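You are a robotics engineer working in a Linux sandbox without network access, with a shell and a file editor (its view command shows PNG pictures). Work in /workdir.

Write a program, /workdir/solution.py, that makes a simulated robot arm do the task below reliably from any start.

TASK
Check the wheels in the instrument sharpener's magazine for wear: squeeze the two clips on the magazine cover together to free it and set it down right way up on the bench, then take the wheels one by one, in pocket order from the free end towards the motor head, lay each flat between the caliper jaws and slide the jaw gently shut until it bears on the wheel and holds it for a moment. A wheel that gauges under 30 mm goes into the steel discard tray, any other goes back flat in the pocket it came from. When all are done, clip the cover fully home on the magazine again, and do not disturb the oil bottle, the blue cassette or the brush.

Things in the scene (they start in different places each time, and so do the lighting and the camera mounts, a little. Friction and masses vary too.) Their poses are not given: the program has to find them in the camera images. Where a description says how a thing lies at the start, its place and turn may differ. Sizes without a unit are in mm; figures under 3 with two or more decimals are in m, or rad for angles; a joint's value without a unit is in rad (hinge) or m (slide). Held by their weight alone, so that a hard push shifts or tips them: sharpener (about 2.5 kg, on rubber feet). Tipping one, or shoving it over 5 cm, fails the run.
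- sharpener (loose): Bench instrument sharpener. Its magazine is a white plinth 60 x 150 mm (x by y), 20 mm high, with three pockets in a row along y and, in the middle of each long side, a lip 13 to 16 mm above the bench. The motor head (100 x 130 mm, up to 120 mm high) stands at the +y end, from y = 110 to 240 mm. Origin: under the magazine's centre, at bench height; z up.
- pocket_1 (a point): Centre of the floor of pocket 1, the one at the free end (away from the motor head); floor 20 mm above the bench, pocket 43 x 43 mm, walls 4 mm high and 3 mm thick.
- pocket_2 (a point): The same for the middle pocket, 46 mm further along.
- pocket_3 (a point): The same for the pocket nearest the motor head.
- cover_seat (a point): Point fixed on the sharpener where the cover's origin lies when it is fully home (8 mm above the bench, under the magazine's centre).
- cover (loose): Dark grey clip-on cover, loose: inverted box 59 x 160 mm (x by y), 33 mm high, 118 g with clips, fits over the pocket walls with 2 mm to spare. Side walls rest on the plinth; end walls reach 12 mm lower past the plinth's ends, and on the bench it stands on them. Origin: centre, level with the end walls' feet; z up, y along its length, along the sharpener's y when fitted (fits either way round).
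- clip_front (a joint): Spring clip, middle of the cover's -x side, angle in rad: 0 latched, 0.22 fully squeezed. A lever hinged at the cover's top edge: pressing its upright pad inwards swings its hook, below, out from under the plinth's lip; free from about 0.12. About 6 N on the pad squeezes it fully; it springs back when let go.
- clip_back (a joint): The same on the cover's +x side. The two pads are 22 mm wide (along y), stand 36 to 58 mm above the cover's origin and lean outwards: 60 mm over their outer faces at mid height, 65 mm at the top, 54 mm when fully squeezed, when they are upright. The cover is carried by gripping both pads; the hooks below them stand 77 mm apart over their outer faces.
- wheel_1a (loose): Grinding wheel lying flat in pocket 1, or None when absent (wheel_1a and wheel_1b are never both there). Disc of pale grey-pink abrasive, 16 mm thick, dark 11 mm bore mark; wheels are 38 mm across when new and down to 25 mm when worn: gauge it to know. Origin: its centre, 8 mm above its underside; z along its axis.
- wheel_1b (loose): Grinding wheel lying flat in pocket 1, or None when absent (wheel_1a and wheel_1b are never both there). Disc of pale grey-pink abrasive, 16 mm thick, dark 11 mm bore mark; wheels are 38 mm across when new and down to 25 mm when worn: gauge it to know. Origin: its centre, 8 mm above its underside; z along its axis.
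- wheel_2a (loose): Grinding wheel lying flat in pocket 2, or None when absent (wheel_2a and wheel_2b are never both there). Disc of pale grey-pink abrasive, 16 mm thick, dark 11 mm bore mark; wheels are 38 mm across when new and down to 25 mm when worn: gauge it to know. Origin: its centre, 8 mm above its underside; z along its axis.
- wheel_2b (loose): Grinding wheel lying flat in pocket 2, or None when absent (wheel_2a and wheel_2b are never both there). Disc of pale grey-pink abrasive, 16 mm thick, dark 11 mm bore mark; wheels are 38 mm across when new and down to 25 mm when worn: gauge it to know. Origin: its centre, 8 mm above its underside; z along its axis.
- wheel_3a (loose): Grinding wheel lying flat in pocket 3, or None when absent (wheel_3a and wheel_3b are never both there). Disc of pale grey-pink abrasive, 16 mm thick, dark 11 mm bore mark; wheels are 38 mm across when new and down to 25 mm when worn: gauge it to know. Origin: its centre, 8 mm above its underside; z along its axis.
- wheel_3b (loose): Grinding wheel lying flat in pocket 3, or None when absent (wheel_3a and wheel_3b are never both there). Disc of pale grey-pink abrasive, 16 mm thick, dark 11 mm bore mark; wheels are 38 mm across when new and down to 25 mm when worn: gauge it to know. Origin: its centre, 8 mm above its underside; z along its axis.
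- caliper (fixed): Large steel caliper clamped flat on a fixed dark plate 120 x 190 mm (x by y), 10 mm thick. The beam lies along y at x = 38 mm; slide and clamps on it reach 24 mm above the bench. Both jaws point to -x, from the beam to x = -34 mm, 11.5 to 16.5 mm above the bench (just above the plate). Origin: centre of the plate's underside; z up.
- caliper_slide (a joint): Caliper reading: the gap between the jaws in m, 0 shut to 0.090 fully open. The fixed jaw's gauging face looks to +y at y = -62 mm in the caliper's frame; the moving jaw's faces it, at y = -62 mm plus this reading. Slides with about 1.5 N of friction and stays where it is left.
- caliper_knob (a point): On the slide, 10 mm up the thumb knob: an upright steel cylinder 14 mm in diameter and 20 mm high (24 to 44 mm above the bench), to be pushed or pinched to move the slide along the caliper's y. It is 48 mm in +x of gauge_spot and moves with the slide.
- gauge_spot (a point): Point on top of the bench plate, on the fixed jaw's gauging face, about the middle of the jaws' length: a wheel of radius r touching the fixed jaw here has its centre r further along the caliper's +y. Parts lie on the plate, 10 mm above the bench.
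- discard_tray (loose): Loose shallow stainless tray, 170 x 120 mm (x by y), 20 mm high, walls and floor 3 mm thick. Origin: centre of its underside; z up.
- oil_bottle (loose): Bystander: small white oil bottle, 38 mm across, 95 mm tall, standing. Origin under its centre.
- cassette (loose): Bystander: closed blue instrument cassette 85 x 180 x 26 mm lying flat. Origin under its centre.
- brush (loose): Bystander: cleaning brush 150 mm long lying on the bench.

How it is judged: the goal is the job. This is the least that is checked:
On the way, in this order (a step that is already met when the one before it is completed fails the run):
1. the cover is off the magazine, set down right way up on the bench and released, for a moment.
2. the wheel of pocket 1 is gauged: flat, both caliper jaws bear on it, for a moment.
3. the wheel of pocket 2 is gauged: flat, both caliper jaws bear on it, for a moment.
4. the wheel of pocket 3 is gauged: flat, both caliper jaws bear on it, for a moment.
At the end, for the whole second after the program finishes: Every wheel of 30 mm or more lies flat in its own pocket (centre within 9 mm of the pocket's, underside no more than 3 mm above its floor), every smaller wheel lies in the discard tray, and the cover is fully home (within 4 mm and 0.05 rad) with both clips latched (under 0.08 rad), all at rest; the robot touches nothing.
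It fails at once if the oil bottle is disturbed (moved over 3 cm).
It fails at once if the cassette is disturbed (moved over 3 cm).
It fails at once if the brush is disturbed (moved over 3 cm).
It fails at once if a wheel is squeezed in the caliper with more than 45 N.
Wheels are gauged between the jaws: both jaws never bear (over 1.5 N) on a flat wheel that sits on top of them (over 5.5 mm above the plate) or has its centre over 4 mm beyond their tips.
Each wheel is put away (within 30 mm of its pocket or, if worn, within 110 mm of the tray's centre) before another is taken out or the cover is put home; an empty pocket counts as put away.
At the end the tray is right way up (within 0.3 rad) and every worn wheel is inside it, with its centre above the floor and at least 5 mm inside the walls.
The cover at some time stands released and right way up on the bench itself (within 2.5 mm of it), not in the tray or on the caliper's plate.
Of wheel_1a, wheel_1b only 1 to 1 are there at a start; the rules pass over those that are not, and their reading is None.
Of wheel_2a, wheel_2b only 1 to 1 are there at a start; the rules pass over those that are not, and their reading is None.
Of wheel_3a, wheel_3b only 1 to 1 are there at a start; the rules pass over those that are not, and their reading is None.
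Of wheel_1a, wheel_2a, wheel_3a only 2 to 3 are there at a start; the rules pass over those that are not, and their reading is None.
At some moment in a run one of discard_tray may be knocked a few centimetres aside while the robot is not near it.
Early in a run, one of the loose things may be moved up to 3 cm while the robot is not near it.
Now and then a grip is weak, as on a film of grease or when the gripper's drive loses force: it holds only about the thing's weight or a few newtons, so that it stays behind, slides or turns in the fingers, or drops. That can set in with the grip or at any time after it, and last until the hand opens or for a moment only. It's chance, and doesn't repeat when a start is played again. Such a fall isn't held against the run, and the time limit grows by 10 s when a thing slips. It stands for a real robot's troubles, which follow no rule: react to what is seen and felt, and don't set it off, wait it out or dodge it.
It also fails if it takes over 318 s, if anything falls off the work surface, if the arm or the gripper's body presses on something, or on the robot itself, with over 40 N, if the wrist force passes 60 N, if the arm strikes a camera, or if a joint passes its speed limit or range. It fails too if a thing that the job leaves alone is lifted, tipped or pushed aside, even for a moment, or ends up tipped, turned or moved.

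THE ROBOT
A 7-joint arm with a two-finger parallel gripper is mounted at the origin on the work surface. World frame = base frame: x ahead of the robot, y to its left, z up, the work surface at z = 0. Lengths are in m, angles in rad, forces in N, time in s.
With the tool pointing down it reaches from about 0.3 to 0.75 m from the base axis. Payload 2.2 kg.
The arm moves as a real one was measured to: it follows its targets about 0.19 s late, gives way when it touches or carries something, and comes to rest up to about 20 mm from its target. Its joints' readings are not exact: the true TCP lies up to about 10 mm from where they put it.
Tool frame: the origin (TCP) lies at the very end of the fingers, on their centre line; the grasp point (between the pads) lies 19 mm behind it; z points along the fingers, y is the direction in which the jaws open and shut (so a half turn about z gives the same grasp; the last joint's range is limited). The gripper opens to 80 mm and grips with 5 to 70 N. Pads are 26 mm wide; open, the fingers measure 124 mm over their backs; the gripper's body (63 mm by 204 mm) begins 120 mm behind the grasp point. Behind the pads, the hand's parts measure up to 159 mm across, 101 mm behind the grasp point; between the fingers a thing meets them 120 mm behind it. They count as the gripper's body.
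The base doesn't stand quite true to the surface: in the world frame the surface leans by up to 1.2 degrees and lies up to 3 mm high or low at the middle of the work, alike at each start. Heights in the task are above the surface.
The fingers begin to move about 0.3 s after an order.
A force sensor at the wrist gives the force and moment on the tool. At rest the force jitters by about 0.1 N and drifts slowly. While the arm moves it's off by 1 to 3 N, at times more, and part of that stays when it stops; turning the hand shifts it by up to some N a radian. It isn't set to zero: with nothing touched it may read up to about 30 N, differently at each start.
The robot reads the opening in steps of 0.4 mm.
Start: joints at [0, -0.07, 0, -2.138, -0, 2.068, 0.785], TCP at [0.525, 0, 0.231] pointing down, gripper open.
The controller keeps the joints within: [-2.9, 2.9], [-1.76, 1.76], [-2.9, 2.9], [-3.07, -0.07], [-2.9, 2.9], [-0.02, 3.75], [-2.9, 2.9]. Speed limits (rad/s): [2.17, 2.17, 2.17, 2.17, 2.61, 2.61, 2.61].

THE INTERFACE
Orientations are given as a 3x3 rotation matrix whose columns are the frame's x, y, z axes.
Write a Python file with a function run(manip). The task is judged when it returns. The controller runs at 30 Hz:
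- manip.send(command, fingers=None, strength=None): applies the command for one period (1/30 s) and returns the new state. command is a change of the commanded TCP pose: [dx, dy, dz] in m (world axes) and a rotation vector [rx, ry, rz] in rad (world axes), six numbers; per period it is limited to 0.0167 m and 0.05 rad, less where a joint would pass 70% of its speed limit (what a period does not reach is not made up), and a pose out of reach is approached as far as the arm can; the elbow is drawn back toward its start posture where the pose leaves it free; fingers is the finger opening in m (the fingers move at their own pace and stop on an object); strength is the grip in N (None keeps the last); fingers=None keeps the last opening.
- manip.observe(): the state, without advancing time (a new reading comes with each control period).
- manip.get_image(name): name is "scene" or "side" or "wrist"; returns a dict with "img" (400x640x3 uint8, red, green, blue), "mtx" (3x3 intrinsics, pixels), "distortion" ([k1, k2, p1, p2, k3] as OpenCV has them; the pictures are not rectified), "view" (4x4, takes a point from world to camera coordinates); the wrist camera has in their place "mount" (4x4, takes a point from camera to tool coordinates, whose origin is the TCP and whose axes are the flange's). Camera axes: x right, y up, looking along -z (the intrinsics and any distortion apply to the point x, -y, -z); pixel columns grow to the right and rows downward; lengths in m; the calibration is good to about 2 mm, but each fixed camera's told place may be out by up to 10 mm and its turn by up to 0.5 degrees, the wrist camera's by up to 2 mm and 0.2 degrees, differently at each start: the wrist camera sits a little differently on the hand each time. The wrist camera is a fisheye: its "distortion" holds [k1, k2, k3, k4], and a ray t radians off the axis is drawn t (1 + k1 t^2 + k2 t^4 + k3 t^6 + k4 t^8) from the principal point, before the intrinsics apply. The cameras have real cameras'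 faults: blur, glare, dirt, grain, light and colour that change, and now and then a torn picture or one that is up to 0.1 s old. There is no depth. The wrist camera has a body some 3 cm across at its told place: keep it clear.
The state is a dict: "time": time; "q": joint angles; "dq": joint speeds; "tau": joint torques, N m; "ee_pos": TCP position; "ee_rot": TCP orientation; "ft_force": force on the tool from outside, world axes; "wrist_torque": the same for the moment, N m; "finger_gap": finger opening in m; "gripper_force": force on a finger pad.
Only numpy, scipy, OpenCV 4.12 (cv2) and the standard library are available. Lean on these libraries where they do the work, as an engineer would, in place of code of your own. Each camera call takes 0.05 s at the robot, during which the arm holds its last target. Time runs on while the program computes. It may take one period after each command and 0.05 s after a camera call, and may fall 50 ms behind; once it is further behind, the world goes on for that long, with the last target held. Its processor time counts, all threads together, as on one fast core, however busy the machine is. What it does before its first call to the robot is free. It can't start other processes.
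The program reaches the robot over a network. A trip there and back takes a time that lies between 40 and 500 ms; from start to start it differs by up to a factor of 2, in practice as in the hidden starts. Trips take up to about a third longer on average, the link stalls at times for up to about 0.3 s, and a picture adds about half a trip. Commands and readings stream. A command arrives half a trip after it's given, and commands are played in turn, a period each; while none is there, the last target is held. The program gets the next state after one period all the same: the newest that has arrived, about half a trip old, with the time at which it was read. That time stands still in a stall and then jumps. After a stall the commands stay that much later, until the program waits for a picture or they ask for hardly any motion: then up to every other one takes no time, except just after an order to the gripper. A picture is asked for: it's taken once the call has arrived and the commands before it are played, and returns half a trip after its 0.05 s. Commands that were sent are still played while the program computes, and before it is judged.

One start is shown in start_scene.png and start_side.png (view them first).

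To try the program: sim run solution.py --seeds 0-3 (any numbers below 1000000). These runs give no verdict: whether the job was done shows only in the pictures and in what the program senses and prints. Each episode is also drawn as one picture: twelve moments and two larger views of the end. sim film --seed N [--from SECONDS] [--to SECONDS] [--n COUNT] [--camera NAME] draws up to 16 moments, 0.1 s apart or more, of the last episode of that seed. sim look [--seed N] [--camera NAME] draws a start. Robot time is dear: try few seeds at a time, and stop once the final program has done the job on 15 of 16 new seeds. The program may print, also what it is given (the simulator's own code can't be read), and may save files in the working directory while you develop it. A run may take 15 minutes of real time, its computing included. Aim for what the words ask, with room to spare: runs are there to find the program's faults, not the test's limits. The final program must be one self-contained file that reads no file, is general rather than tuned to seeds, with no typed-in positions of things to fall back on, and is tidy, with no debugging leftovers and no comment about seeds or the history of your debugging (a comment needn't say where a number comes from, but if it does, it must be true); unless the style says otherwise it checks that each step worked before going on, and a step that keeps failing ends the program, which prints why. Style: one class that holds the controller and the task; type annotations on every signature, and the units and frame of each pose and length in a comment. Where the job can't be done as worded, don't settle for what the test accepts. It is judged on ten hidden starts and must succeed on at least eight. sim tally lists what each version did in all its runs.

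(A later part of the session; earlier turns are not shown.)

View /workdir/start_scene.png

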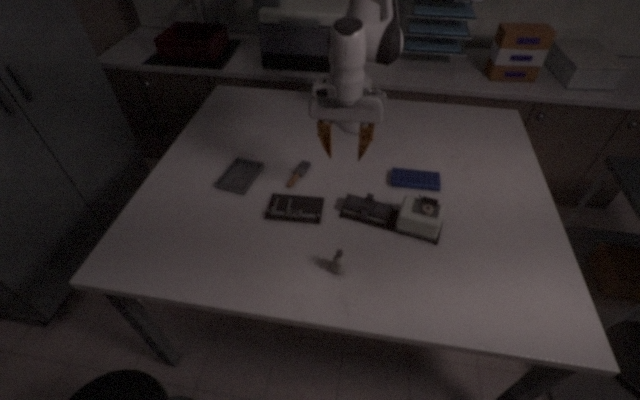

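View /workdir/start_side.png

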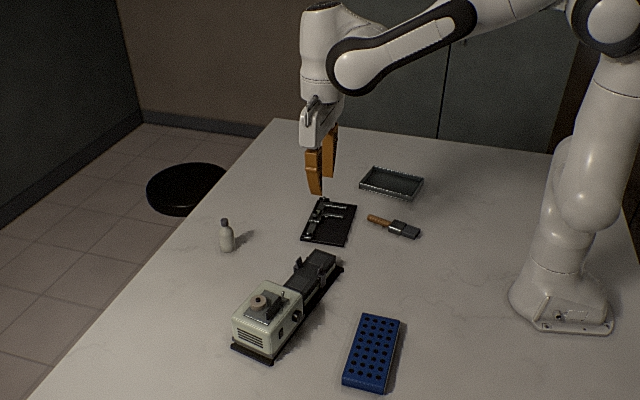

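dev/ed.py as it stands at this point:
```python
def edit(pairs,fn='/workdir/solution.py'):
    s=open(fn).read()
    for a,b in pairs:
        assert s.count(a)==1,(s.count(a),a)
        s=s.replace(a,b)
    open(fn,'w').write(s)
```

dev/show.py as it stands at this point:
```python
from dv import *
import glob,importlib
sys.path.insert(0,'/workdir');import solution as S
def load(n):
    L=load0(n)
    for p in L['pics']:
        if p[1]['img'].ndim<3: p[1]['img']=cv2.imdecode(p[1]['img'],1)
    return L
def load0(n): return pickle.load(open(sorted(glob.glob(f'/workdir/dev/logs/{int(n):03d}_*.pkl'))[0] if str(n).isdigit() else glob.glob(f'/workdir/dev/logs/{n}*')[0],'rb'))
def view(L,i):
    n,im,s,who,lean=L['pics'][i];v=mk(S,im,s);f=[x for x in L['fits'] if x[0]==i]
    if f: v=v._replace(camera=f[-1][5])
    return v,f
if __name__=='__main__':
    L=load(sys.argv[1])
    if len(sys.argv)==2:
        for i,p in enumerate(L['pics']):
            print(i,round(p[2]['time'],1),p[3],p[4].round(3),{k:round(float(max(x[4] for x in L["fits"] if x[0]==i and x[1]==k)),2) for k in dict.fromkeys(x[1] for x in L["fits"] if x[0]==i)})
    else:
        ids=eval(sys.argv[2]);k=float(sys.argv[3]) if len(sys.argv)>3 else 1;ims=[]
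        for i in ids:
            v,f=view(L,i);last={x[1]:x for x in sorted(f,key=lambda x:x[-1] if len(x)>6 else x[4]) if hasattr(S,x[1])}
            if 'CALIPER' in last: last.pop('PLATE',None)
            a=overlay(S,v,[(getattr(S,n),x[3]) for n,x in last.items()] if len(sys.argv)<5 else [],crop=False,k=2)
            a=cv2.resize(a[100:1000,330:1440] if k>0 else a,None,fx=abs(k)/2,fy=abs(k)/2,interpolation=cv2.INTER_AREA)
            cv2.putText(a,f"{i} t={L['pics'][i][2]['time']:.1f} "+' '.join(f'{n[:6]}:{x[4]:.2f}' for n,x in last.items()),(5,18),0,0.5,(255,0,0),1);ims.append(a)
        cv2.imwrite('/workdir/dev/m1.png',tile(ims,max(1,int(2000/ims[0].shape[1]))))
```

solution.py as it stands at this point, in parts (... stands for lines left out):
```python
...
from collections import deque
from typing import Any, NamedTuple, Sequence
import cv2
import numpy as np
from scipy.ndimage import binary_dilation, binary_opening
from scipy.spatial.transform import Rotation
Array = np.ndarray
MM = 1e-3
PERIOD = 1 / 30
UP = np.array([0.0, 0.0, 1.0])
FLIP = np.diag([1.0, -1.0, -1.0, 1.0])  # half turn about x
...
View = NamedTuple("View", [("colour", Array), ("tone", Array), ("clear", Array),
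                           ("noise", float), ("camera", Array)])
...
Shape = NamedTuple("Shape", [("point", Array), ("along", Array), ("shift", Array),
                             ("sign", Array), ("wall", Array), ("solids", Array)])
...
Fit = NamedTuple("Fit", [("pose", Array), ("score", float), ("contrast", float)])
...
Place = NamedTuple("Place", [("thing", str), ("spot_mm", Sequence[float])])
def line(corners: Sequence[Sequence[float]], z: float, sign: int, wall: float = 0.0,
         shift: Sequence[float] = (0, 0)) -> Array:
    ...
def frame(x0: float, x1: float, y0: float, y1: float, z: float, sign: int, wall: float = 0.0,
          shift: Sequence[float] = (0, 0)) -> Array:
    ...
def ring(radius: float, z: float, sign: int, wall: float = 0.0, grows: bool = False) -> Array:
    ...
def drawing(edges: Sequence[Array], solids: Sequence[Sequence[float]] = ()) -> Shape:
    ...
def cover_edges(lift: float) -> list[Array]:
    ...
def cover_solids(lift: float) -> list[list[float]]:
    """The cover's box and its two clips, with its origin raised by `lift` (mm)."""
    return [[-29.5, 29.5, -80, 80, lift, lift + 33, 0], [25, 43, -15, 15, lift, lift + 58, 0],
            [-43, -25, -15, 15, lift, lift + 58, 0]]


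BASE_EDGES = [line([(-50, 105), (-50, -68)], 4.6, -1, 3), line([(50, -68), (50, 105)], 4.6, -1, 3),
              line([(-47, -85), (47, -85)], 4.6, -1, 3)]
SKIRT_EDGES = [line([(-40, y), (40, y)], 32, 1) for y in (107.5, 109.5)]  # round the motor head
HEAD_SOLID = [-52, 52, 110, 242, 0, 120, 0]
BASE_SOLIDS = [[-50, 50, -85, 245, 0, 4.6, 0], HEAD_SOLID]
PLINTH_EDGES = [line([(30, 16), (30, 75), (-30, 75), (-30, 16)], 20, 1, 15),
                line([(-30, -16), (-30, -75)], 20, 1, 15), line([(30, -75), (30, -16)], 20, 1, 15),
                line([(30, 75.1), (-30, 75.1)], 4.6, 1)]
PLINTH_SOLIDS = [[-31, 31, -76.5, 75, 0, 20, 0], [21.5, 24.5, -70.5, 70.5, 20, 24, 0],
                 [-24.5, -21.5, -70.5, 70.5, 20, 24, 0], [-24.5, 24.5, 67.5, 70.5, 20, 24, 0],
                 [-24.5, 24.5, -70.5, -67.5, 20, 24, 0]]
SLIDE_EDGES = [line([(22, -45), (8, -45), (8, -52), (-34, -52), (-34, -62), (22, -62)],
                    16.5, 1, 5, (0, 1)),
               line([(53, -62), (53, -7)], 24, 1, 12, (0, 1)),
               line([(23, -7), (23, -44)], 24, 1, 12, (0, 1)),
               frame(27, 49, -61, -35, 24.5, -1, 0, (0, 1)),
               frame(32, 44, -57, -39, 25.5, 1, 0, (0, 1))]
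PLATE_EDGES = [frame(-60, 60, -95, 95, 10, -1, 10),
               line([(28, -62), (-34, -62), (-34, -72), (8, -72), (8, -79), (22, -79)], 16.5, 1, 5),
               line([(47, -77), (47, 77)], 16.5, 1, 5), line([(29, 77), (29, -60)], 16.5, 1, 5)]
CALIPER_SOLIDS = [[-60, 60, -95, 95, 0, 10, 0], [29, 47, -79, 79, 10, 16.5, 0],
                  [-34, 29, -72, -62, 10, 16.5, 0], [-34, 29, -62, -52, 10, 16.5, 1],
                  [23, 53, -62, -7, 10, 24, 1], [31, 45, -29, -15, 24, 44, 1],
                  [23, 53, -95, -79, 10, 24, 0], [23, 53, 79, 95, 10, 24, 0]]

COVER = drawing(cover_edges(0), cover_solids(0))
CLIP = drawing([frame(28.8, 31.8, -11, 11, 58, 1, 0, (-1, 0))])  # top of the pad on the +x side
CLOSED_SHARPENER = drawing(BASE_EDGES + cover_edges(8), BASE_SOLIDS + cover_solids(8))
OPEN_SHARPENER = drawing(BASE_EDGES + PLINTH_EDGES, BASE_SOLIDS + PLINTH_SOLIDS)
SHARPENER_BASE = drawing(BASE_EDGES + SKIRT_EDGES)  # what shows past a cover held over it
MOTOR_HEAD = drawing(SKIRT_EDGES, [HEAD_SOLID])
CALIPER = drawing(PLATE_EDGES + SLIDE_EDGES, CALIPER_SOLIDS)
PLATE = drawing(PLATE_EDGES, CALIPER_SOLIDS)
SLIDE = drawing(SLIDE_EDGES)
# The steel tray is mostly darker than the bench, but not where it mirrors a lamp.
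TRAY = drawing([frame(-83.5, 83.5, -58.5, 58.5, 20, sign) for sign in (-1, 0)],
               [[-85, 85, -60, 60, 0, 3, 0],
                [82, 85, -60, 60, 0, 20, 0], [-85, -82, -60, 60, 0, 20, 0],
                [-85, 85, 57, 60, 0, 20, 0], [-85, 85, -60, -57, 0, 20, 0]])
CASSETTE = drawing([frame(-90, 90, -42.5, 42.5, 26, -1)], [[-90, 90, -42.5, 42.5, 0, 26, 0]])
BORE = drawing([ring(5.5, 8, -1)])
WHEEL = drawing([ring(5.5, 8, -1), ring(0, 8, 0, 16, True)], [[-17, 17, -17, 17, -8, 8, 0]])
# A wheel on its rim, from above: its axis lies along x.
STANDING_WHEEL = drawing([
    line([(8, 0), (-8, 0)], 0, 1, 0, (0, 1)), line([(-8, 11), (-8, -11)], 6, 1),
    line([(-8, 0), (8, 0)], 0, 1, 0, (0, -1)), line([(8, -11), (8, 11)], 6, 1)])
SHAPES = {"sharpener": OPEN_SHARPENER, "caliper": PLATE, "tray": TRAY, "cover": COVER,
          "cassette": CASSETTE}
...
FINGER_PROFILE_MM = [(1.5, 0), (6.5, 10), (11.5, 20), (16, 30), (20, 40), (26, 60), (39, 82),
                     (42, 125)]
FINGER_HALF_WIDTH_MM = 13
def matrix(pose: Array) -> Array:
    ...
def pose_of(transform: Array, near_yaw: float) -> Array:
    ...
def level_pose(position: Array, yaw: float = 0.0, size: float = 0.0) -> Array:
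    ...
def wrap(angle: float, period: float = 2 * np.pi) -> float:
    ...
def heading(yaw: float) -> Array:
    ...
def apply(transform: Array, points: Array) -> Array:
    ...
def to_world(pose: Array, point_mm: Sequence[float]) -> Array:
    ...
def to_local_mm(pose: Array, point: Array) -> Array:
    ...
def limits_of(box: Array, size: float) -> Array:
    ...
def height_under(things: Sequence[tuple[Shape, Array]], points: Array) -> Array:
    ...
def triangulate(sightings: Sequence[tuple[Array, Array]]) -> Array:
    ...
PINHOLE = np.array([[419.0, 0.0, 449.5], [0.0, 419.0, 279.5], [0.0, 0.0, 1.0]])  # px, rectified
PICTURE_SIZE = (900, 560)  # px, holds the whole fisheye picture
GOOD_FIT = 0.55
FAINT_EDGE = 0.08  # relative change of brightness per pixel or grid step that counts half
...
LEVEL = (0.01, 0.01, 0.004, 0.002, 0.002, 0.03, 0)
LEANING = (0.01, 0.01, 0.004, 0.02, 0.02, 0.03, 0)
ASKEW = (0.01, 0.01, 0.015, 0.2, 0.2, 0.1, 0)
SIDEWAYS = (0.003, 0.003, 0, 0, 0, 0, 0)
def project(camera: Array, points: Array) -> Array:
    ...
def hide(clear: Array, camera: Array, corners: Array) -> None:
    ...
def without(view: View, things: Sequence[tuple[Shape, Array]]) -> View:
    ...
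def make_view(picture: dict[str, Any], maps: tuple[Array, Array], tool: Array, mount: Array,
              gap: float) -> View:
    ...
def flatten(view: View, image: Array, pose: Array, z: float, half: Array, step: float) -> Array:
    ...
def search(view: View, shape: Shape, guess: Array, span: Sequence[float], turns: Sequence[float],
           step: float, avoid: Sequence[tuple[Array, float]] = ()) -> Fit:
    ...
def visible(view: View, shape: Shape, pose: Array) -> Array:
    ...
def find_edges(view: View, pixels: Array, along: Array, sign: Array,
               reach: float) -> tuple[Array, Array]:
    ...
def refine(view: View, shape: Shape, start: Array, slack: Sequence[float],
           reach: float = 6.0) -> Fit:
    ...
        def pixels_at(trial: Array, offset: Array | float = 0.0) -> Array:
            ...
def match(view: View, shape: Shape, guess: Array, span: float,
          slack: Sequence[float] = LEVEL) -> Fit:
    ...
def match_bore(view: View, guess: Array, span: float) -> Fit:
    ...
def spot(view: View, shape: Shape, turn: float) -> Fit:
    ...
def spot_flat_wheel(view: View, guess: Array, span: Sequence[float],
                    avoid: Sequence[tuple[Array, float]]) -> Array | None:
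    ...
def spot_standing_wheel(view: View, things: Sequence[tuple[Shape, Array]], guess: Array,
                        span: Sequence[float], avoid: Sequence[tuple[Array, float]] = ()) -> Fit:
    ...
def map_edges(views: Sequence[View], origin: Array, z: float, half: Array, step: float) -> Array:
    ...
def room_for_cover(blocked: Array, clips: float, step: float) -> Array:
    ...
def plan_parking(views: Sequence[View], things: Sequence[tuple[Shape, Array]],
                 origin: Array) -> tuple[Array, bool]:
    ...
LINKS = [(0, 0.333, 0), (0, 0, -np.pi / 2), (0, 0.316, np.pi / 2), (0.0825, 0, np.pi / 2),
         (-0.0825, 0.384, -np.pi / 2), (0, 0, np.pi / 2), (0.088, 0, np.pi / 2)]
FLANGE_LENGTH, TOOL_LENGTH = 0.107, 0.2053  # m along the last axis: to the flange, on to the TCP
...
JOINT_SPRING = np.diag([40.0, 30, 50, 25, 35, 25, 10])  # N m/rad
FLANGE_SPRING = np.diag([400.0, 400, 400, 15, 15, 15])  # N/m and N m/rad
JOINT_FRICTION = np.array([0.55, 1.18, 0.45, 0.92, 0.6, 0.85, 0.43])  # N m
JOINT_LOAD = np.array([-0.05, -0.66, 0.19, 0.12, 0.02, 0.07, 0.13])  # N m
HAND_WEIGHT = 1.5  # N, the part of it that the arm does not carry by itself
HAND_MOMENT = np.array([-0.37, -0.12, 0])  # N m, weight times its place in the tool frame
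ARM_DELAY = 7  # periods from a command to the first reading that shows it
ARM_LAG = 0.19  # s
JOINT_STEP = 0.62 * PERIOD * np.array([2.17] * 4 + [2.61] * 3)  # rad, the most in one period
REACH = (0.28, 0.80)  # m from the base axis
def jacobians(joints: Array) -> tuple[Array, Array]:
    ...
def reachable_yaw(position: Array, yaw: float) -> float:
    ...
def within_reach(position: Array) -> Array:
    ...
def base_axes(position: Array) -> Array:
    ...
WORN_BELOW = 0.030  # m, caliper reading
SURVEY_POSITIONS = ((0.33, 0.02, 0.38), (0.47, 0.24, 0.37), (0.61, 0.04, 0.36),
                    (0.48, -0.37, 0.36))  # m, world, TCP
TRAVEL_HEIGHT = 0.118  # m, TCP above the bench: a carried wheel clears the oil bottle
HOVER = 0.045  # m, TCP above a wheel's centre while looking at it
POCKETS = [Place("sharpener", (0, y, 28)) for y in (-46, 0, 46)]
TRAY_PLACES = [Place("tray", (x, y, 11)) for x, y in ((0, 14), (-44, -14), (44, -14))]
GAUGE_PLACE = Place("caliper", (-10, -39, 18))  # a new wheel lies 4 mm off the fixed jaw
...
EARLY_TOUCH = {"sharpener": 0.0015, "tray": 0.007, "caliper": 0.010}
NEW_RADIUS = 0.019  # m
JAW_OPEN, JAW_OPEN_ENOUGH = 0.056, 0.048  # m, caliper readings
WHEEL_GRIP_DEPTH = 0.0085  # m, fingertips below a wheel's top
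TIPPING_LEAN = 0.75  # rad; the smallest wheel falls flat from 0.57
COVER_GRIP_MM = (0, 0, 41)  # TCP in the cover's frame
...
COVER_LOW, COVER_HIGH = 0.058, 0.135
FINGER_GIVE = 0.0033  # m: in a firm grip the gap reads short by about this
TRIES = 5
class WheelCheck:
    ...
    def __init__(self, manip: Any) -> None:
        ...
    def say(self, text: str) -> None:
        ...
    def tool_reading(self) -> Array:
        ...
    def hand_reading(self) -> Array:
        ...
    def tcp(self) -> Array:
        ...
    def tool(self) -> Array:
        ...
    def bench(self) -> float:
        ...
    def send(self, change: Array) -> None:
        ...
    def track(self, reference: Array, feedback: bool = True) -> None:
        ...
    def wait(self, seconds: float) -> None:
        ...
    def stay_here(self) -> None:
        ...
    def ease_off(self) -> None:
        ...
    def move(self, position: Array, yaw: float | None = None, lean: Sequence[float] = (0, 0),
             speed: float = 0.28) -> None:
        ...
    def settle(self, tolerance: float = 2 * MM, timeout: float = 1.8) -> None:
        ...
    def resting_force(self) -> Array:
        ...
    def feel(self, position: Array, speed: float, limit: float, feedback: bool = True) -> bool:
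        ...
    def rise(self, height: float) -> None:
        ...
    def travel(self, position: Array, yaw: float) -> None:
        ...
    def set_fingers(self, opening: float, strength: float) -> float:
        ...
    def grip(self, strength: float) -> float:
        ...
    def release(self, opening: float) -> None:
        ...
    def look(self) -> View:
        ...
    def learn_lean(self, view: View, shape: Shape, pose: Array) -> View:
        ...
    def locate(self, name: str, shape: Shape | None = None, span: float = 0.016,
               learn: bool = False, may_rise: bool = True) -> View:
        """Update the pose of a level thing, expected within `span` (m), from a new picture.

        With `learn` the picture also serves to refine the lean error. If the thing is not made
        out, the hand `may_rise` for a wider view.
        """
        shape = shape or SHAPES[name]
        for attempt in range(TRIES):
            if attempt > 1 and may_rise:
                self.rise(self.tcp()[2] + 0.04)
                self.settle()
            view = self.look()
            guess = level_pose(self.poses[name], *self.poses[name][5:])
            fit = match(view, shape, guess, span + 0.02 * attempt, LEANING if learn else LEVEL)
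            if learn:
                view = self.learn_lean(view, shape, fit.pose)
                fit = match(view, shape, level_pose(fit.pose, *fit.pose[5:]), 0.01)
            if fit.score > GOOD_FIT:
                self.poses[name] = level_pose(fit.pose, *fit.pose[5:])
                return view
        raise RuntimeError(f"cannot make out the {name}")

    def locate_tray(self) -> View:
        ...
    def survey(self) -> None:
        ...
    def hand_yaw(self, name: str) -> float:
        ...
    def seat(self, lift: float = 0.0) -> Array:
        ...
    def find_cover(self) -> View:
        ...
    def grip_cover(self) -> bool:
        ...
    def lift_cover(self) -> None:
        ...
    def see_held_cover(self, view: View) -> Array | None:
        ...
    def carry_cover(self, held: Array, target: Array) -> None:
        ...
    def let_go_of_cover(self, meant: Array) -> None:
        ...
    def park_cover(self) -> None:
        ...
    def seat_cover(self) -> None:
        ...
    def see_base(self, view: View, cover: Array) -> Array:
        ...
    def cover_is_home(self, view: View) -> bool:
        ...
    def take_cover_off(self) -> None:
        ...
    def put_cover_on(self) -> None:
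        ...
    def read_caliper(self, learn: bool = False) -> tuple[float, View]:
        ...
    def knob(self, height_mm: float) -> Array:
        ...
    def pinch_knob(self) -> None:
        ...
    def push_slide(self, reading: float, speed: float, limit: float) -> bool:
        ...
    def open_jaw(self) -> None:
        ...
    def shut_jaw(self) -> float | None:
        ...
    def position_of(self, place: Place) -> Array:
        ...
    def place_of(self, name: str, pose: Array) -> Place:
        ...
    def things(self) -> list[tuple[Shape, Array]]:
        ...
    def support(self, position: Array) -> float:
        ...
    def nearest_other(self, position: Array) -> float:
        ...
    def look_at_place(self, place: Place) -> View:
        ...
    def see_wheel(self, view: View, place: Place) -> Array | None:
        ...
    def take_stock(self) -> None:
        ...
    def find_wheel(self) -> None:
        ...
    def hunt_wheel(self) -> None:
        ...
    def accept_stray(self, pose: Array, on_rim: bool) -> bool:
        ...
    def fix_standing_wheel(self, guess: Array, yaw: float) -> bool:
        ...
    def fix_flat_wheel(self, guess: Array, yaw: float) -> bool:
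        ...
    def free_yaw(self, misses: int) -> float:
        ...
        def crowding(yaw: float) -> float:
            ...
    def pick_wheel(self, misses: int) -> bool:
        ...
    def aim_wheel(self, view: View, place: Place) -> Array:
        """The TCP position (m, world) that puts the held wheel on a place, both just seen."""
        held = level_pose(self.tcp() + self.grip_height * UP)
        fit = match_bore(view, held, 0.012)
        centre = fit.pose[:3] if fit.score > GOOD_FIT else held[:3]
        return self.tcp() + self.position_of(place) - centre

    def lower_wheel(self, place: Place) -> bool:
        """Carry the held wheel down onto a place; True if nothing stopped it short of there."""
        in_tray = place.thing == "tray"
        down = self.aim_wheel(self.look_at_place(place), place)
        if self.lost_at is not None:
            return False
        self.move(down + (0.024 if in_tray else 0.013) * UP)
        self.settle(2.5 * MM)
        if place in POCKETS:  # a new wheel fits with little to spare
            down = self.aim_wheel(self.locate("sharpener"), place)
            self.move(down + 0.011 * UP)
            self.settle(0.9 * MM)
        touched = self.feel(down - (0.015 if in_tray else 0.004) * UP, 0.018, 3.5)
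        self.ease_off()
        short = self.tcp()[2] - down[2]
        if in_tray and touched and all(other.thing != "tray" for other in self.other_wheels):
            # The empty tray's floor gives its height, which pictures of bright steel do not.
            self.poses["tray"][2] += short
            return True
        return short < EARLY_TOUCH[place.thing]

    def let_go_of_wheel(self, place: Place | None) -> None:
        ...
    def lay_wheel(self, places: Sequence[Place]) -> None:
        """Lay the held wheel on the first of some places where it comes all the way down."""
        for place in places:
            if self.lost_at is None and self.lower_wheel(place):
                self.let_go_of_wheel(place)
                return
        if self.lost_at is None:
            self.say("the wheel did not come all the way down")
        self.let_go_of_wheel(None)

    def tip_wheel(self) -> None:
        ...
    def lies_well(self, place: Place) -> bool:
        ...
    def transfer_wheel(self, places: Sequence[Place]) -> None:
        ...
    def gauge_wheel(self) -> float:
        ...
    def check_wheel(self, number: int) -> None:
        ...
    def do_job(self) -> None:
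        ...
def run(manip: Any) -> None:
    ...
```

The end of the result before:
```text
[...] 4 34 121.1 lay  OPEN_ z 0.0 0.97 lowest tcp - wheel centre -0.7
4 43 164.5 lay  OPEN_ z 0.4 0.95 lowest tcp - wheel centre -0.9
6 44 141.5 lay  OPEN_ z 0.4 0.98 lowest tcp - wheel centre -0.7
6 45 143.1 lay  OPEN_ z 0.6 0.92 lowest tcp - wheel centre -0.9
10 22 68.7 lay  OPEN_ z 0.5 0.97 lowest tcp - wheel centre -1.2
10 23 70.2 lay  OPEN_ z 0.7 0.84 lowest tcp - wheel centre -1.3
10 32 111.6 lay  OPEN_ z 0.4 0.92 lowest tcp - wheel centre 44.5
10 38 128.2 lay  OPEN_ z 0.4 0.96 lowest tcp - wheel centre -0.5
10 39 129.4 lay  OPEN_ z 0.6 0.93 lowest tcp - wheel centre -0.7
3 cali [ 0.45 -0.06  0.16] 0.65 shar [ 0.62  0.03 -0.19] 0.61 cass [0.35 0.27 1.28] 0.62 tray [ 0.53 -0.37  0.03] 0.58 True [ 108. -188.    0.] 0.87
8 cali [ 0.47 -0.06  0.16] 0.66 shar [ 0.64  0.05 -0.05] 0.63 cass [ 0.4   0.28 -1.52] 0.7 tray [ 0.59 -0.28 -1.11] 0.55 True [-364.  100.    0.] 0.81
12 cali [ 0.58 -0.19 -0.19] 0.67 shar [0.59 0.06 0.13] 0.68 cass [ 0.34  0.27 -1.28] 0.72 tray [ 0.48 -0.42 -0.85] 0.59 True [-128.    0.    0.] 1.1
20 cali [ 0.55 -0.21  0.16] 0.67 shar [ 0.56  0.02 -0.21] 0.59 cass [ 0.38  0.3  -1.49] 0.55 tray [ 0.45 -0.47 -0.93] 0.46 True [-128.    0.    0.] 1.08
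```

```bash
cd /workdir/dev; python3 - <<'E'
from ed import edit
edit([
('''            fit = match(view, shape, guess, span + 0.02 * attempt, LEANING if learn else LEVEL)
''','''            in_hand = [] if self.held_gap is None else [(WHEEL, level_pose(self.tcp()))]
            fit = match(without(view, in_hand), shape, guess, span + 0.02 * attempt,
                        LEANING if learn else LEVEL)
'''),
])
from show import *
for n in (7,21,10,4):
  L=load(n)
  for i,p in enumerate(L['pics']):
    v,f=view(L,i);f=[x for x in f if x[1] in('OPEN_SHARPENER','PLATE')]
    if f and ('lower_wheel' in p[3] or 'shut_jaw' in p[3] and 'pinch' not in p[3]):
        x=max(f,key=lambda x:x[4]);g=x[3].copy();g[3:5]=0
        m=S.match(S.without(v,[(S.WHEEL,S.level_pose(p[2]['ee_pos']))]),getattr(S,x[1]),g,0.016);print(n,i,x[1][:4],round(x[4],2),round(m.score,2),((m.pose-x[3])[:3]*1e3).round(1),end=' | ')
E
cd ..; echo; awk 'length>100{print FILENAME": "FNR": "length}' solution.py; python3 -m pyflakes solution.py; md5sum solution.py; time sim run solution.py --seeds 100-103
```

```text
7 14 PLAT 0.96 0.96 [-0. -0.  0.] | 7 17 PLAT 0.91 0.91 [-0. -0. -0.] | 7 20 OPEN 0.65 0.95 [-0. -0. -0.] | 7 21 OPEN 0.58 0.89 [-0.1  2.6  0. ] | 7 22 OPEN 0.57 0.89 [-0.   0.1 -0.1] | 7 26 PLAT 0.98 0.98 [-0. -0. -0.] | 7 29 PLAT 0.91 0.91 [-0.  0. -0.] | 7 33 OPEN 0.97 0.97 [ 0. -0. -0.] | 7 34 OPEN 0.97 0.97 [ 0. -0. -0.] | 7 37 PLAT 0.98 0.98 [-0. -0. -0.] | 7 40 PLAT 0.87 0.89 [0. 0. 0.] | 21 21 PLAT 0.83 0.85 [ 0. -0.  0.] | 21 24 PLAT 0.9 0.92 [0. 0. 0.] | 21 32 PLAT 0.9 0.9 [ 0. -0.  0.] | 21 37 PLAT 0.88 0.88 [-0. -0. -0.] | 21 42 PLAT 0.92 0.92 [-0.  0. -0.] | 21 47 PLAT 0.92 0.92 [-0. -0. -0.] | 21 52 PLAT 0.93 0.93 [-0.  0. -0.] | 21 57 PLAT 0.92 0.92 [ 0.  0. -0.] | 21 60 OPEN 0.92 0.92 [-0. -0.  0.] | 21 62 OPEN 0.88 0.89 [ 0.  0. -0.] | 21 65 PLAT 0.92 0.92 [ 0.  0. -0.] | 21 68 PLAT 0.93 0.95 [ 0. -0.  0.] | 21 71 OPEN 0.94 0.93 [-0. -0. -0.] | 21 72 OPEN 0.93 0.93 [ 0. -0. -0.]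 | 10 16 PLAT 0.98 0.98 [ 0. -0.  0.] | 10 19 PLAT 0.93 0.94 [0. 0. 0.] | 10 22 OPEN 0.97 0.97 [ 0.  0. -0.] | 10 23 OPEN 0.84 0.84 [-0. -0.  0.] | 10 26 PLAT 0.98 0.98 [ 0. -0.  0.] | 10 29 PLAT 0.94 0.93 [0. 0. 0.] | 10 32 OPEN 0.95 0.92 [-0.2 -2.9 -0.1] | 10 38 OPEN 0.96 0.96 [-0.  -0.  -0.1] | 10 39 OPEN 0.93 0.93 [0. 0. 0.] | 4 17 PLAT 0.97 0.97 [-0. -0.  0.] | 4 20 PLAT 0.87 0.89 [0. 0. 0.] | 4 27 PLAT 0.98 0.98 [ 0.  0. -0.] | 4 31 PLAT 0.9 0.9 [-0. -0. -0.] | 4 34 OPEN 0.97 0.97 [ 0. -0. -0.] | 4 37 PLAT 0.98 0.98 [-0. -0.  0.] | 4 40 PLAT 0.93 0.92 [-0.  0. -0.] | 4 43 OPEN 0.95 0.95 [-0. -0. -0.] | 
a1ece39c9e8d344f7f2a5544acb68cd1  solution.py
seed 100: ran (201.6 s, 4.22 s of it while the program computed)
  peaks (forces smoothed over 0.04 s; joint_speed as a share of its limit): {'wrist_N': 8.23, 'joint_speed': 0.57}
  printed:
     10.1 s  caliper at [ 0.559 -0.116] m, turned 0.03 rad
     10.1 s  sharpener at [0.64  0.134] m, turned -0.18 rad
     10.1 s  cassette at [0.381 0.26 ] m, turned 1.39 rad
     10.1 s  tray at [ 0.529 -0.471] m, turned -1.25 rad
     41.1 s  the cover stands on the bench
     67.6 s  the jaw is pushed on the wheel with 7.6 N at 26.1 mm
     87.8 s  wheel 1 gauged 26.1 mm and is put away in the tray, at [ 44.4 -18.2] mm in its frame
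    115.8 s  the jaw is pushed on the wheel with 7.6 N at 34.2 mm
    135.0 s  wheel 2 gauged 34.2 mm and is put away in the sharpener, at [ 0.4 -0. ] mm in its frame
    160.1 s  the jaw is pushed on the wheel with 7.6 N at 38.2 mm
    180.0 s  wheel 3 gauged 38.2 mm and is put away in the sharpener, at [-0.1 45.5] mm in its frame
    200.2 s  the cover is [ 0.6 -0.2 -0.4] mm from home, its clips are pressed in by [ 0.2 -0.2] mm
    200.2 s  done
seed 101: ran (198.87 s, 4.05 s of it while the program computed)
  peaks (forces smoothed over 0.04 s; joint_speed as a share of its limit): {'wrist_N': 8.46, 'joint_speed': 0.58}
  printed:
     10.0 s  caliper at [ 0.529 -0.196] m, turned -0.05 rad
     10.0 s  sharpener at [0.539 0.038] m, turned 0.02 rad
     10.0 s  cassette at [0.331 0.28 ] m, turned 1.31 rad
     10.0 s  tray at [ 0.527 -0.419] m, turned 0.83 rad
     40.2 s  the cover stands on the bench
     66.5 s  the jaw is pushed on the wheel with 7.7 N at 36.4 mm
     85.8 s  wheel 1 gauged 36.4 mm and is put away in the sharpener, at [  0.5 -46.1] mm in its frame
    111.6 s  the jaw is pushed on the wheel with 7.8 N at 27.4 mm
    130.2 s  wheel 2 gauged 27.4 mm and is put away in the tray, at [-43.1 -17.5] mm in its frame
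    159.1 s  the jaw is pushed on the wheel with 7.8 N at 25.3 mm
    177.2 s  wheel 3 gauged 25.3 mm and is put away in the tray, at [ 48.3 -15.2] mm in its frame
    197.5 s  the cover is [ 1.  -0.2 -0.2] mm from home, its clips are pressed in by [-0.1  0.1] mm
    197.5 s  done
seed 102: ran (160.37 s, 3.15 s of it while the program computed)
  peaks (forces smoothed over 0.04 s; joint_speed as a share of its limit): {'wrist_N': 8.31, 'joint_speed': 0.59}
  printed:
      9.9 s  caliper at [ 0.534 -0.196] m, turned 0.05 rad
      9.9 s  sharpener at [0.519 0.089] m, turned -0.05 rad
      9.9 s  cassette at [0.366 0.264] m, turned 1.36 rad
      9.9 s  tray at [ 0.439 -0.431] m, turned -1.09 rad
     40.2 s  the cover stands on the bench
     69.6 s  the jaw is pushed on the wheel with 7.7 N at 26.2 mm
     89.4 s  wheel 1 gauged 26.2 mm and is put away in the tray, at [ 47.8 -13.2] mm in its frame
     89.4 s  pocket 2 is empty
    118.3 s  the jaw is pushed on the wheel with 7.6 N at 25.2 mm
    136.5 s  wheel 3 gauged 25.2 mm and is put away in the tray, at [-40.  -14.7] mm in its frame
    159.0 s  the cover is [ 0.6  0.  -0.8] mm from home, its clips are pressed in by [ 0.2 -0.3] mm
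    159.0 s  done
seed 103: ran (199.08 s, 3.89 s of it while the program computed)
  peaks (forces smoothed over 0.04 s; joint_speed as a share of its limit): {'wrist_N': 8.11, 'joint_speed': 0.55}
  printed:
      9.6 s  caliper at [ 0.646 -0.27 ] m, turned -0.08 rad
      9.6 s  sharpener at [0.6   0.034] m, turned 0.13 rad
      9.6 s  cassette at [0.38  0.305] m, turned 1.58 rad
      9.6 s  tray at [ 0.469 -0.466] m, turned 1.39 rad
     31.2 s  the cover stands on the bench
     57.3 s  the jaw is pushed on the wheel with 7.3 N at 36.3 mm
     76.5 s  wheel 1 gauged 36.3 mm and is put away in the sharpener, at [  0.4 -45.7] mm in its frame
    101.3 s  the jaw is pushed on the wheel with 7.4 N at 27.2 mm
    119.5 s  wheel 2 gauged 27.2 mm and is put away in the tray, at [-47.4 -16.5] mm in its frame
    147.5 s  the jaw is pushed on the wheel with 7.2 N at 25.2 mm
    155.8 s  the wheel slipped out of the fingers
    163.0 s  found the wheel flat at [ 0.631 -0.301  0.015] m
    177.3 s  wheel 3 gauged 25.2 mm and is put away in the tray, at [ 41.7 -12.8] mm in its frame
    197.7 s  the cover is [ 0.7 -0.8 -0.1] mm from home, its clips are pressed in by [-0.1 -0.1] mm
    197.7 s  done
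seed 100 drawn, picture: /workdir/pics/film_28_100.png
seed 101 drawn, picture: /workdir/pics/film_28_101.png
seed 102 drawn, picture: /workdir/pics/film_28_102.png
seed 103 drawn, picture: /workdir/pics/film_28_103.png
4 run

real	2m35.056s
user	0m0.022s
sys	0m0.007s
```

```bash
cd /workdir; sim film --help 2>&1 | head -20; cat > dev/ends.py <<'E'
import sys,glob,cv2,numpy as np,os
ims=[]
for s in sys.argv[1:]:
    f=max(glob.glob(f'/workdir/pics/film_*_{s}.png'),key=os.path.getmtime);a=cv2.imread(f)
    g=np.percentile(a,99);a=np.uint8(np.clip(255*(a/g)**0.75,0,255))
    # last four scene moments (enlarged centre) over the two end views
    top=np.hstack([cv2.resize(a[450+55:450+185,x+70:x+250],(300,217),interpolation=cv2.INTER_CUBIC) for x in (0,300,600,900)])
    b=np.vstack([top,a[675:]]);cv2.putText(b,s,(5,25),0,0.9,(0,0,255),2);ims.append(cv2.resize(b,None,fx=0.83,fy=0.83,interpolation=cv2.INTER_AREA))
while len(ims)%2: ims.append(ims[0]*0)
cv2.imwrite('/workdir/dev/m1.png',np.vstack([np.hstack(ims[i:i+2]) for i in range(0,len(ims),2)]))
E
python3 dev/ends.py 100 101 102 103
```

View /workdir/dev/m1.png

```text
usage: sim film [-h] [--seed SEED] [--from START] [--to STOP] [--n N]
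                [--camera CAMERA]

options:
  -h, --help       show this help message and exit
  --seed SEED
  --from START
  --to STOP
  --n N
  --camera CAMERA
```

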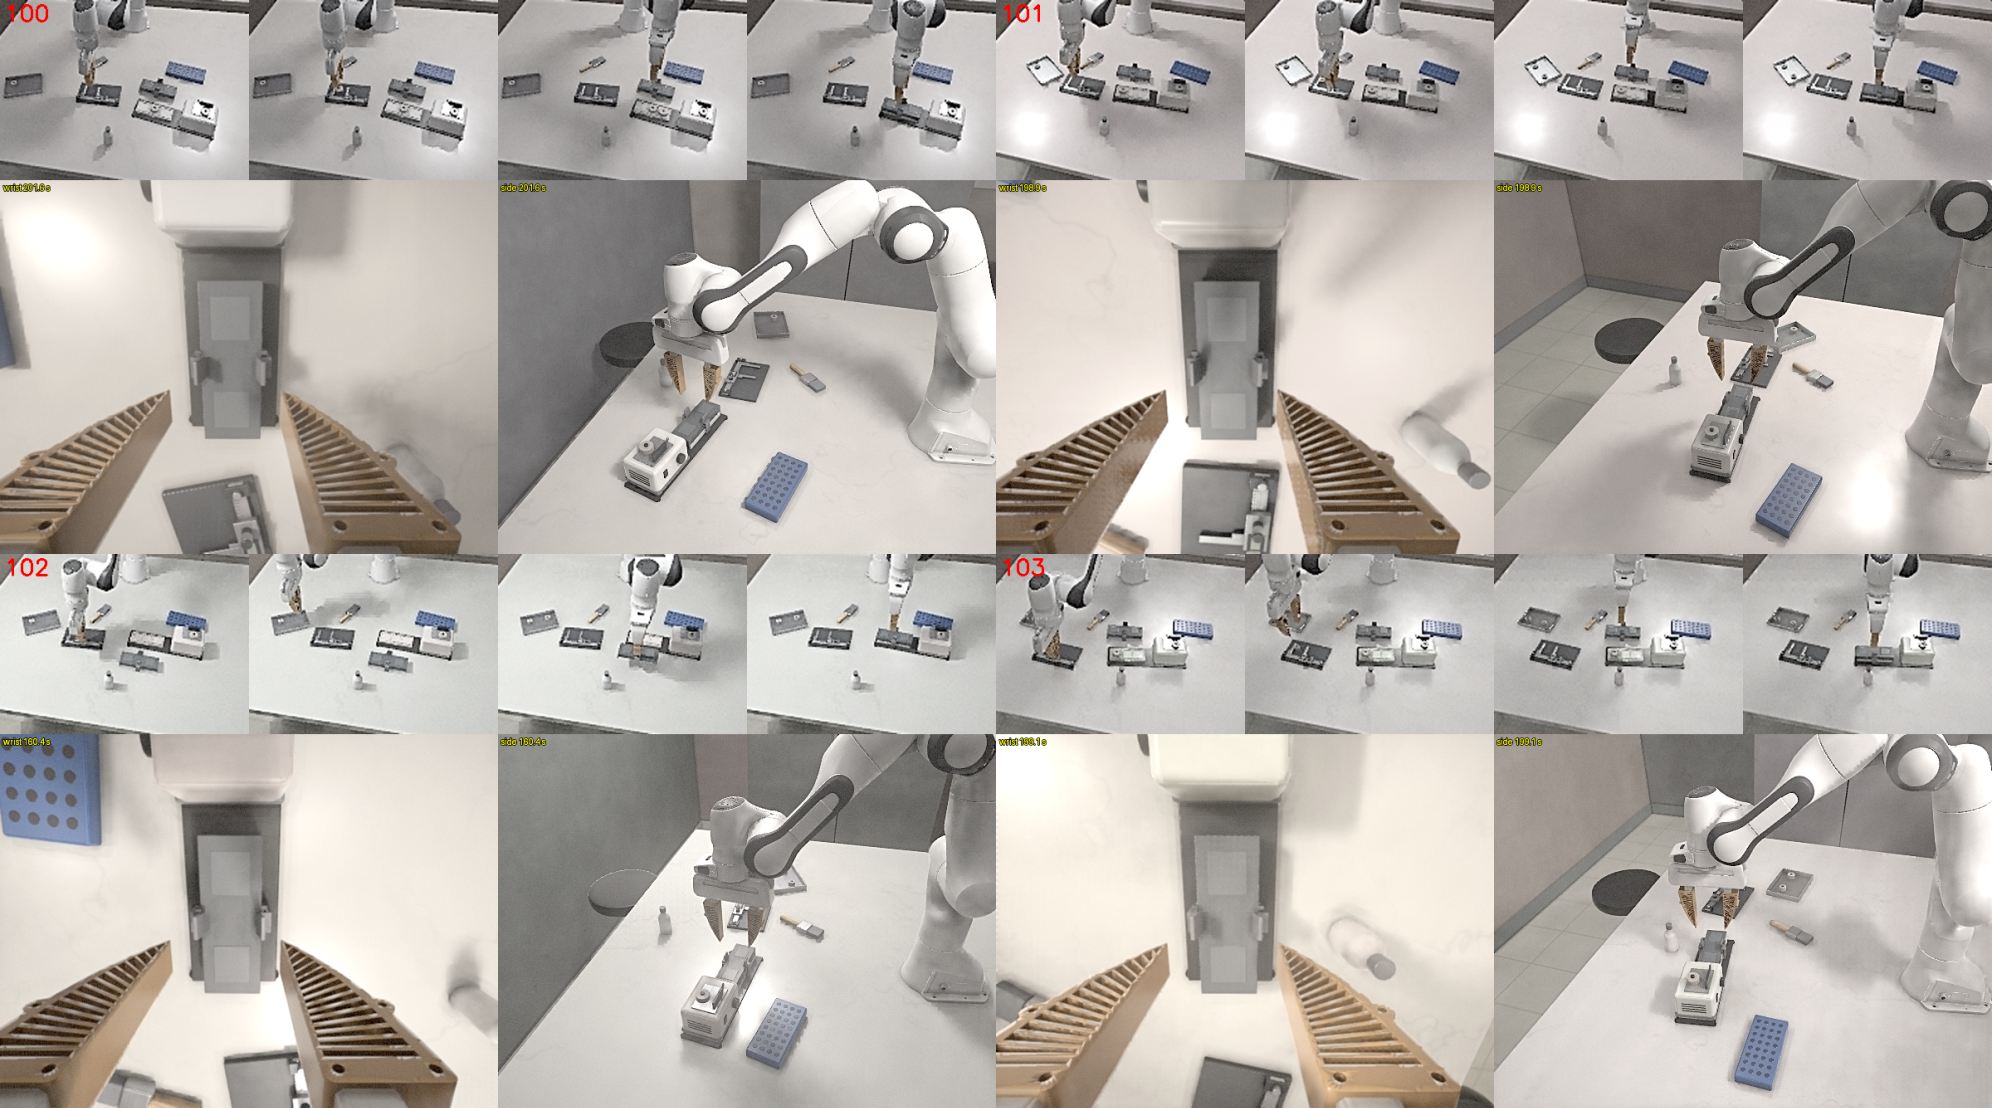

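```bash
cd /workdir/dev; cat > t20.py <<'E'
from show import *
rng=np.random.default_rng(1);bad=0;tot=0
for n in (2,4,6,7,10,12,14,21):
  L=load(n)
  for i,p in enumerate(L['pics']):
    v,f=view(L,i);f=[x for x in f if x[1]=='OPEN_SHARPENER']
    if not f: continue
    x=max(f,key=lambda x:x[4]);res=[]
    if 'lower_wheel' in p[3] or 'lay_wheel' in p[3]: v=S.without(v,[(S.WHEEL,S.level_pose(p[2]['ee_pos']))])
    for k in range(8):
        g=x[3].copy();g[3:5]=0;g[:2]+=rng.uniform(-.004,.004,2);m=S.match(v,S.OPEN_SHARPENER,g,0.016)
        res.append((round(float(S.to_local_mm(x[3],m.pose)[1]),1),round(float(m.score),2),round(float(m.contrast),2)))
    tot+=1
    if np.ptp([r[0] for r in res])>0.7 or abs(res[0][0])>1: bad+=1;print(n,i,p[3][:22],'tcp',S.to_local_mm(x[3],p[2]['ee_pos']).round(),sorted(set(res)))
print(bad,tot)
E
python3 t20.py
```

```text
7 21 locate<lower_wheel<lay tcp [ -1. -44.  39.] [(2.6, 0.89, 0.85)]
7 22 locate<lower_wheel<lay tcp [ -1. -46.  39.] [(-2.4, 0.81, 0.77), (0.1, 0.89, 0.84)]
10 14 locate<look_at_place<t tcp [  1. -46.  73.] [(-1.7, 0.98, 0.84)]
10 32 locate<look_at_place<l tcp [-3. 45. 72.] [(-2.9, 0.92, 0.84)]
4 59
```

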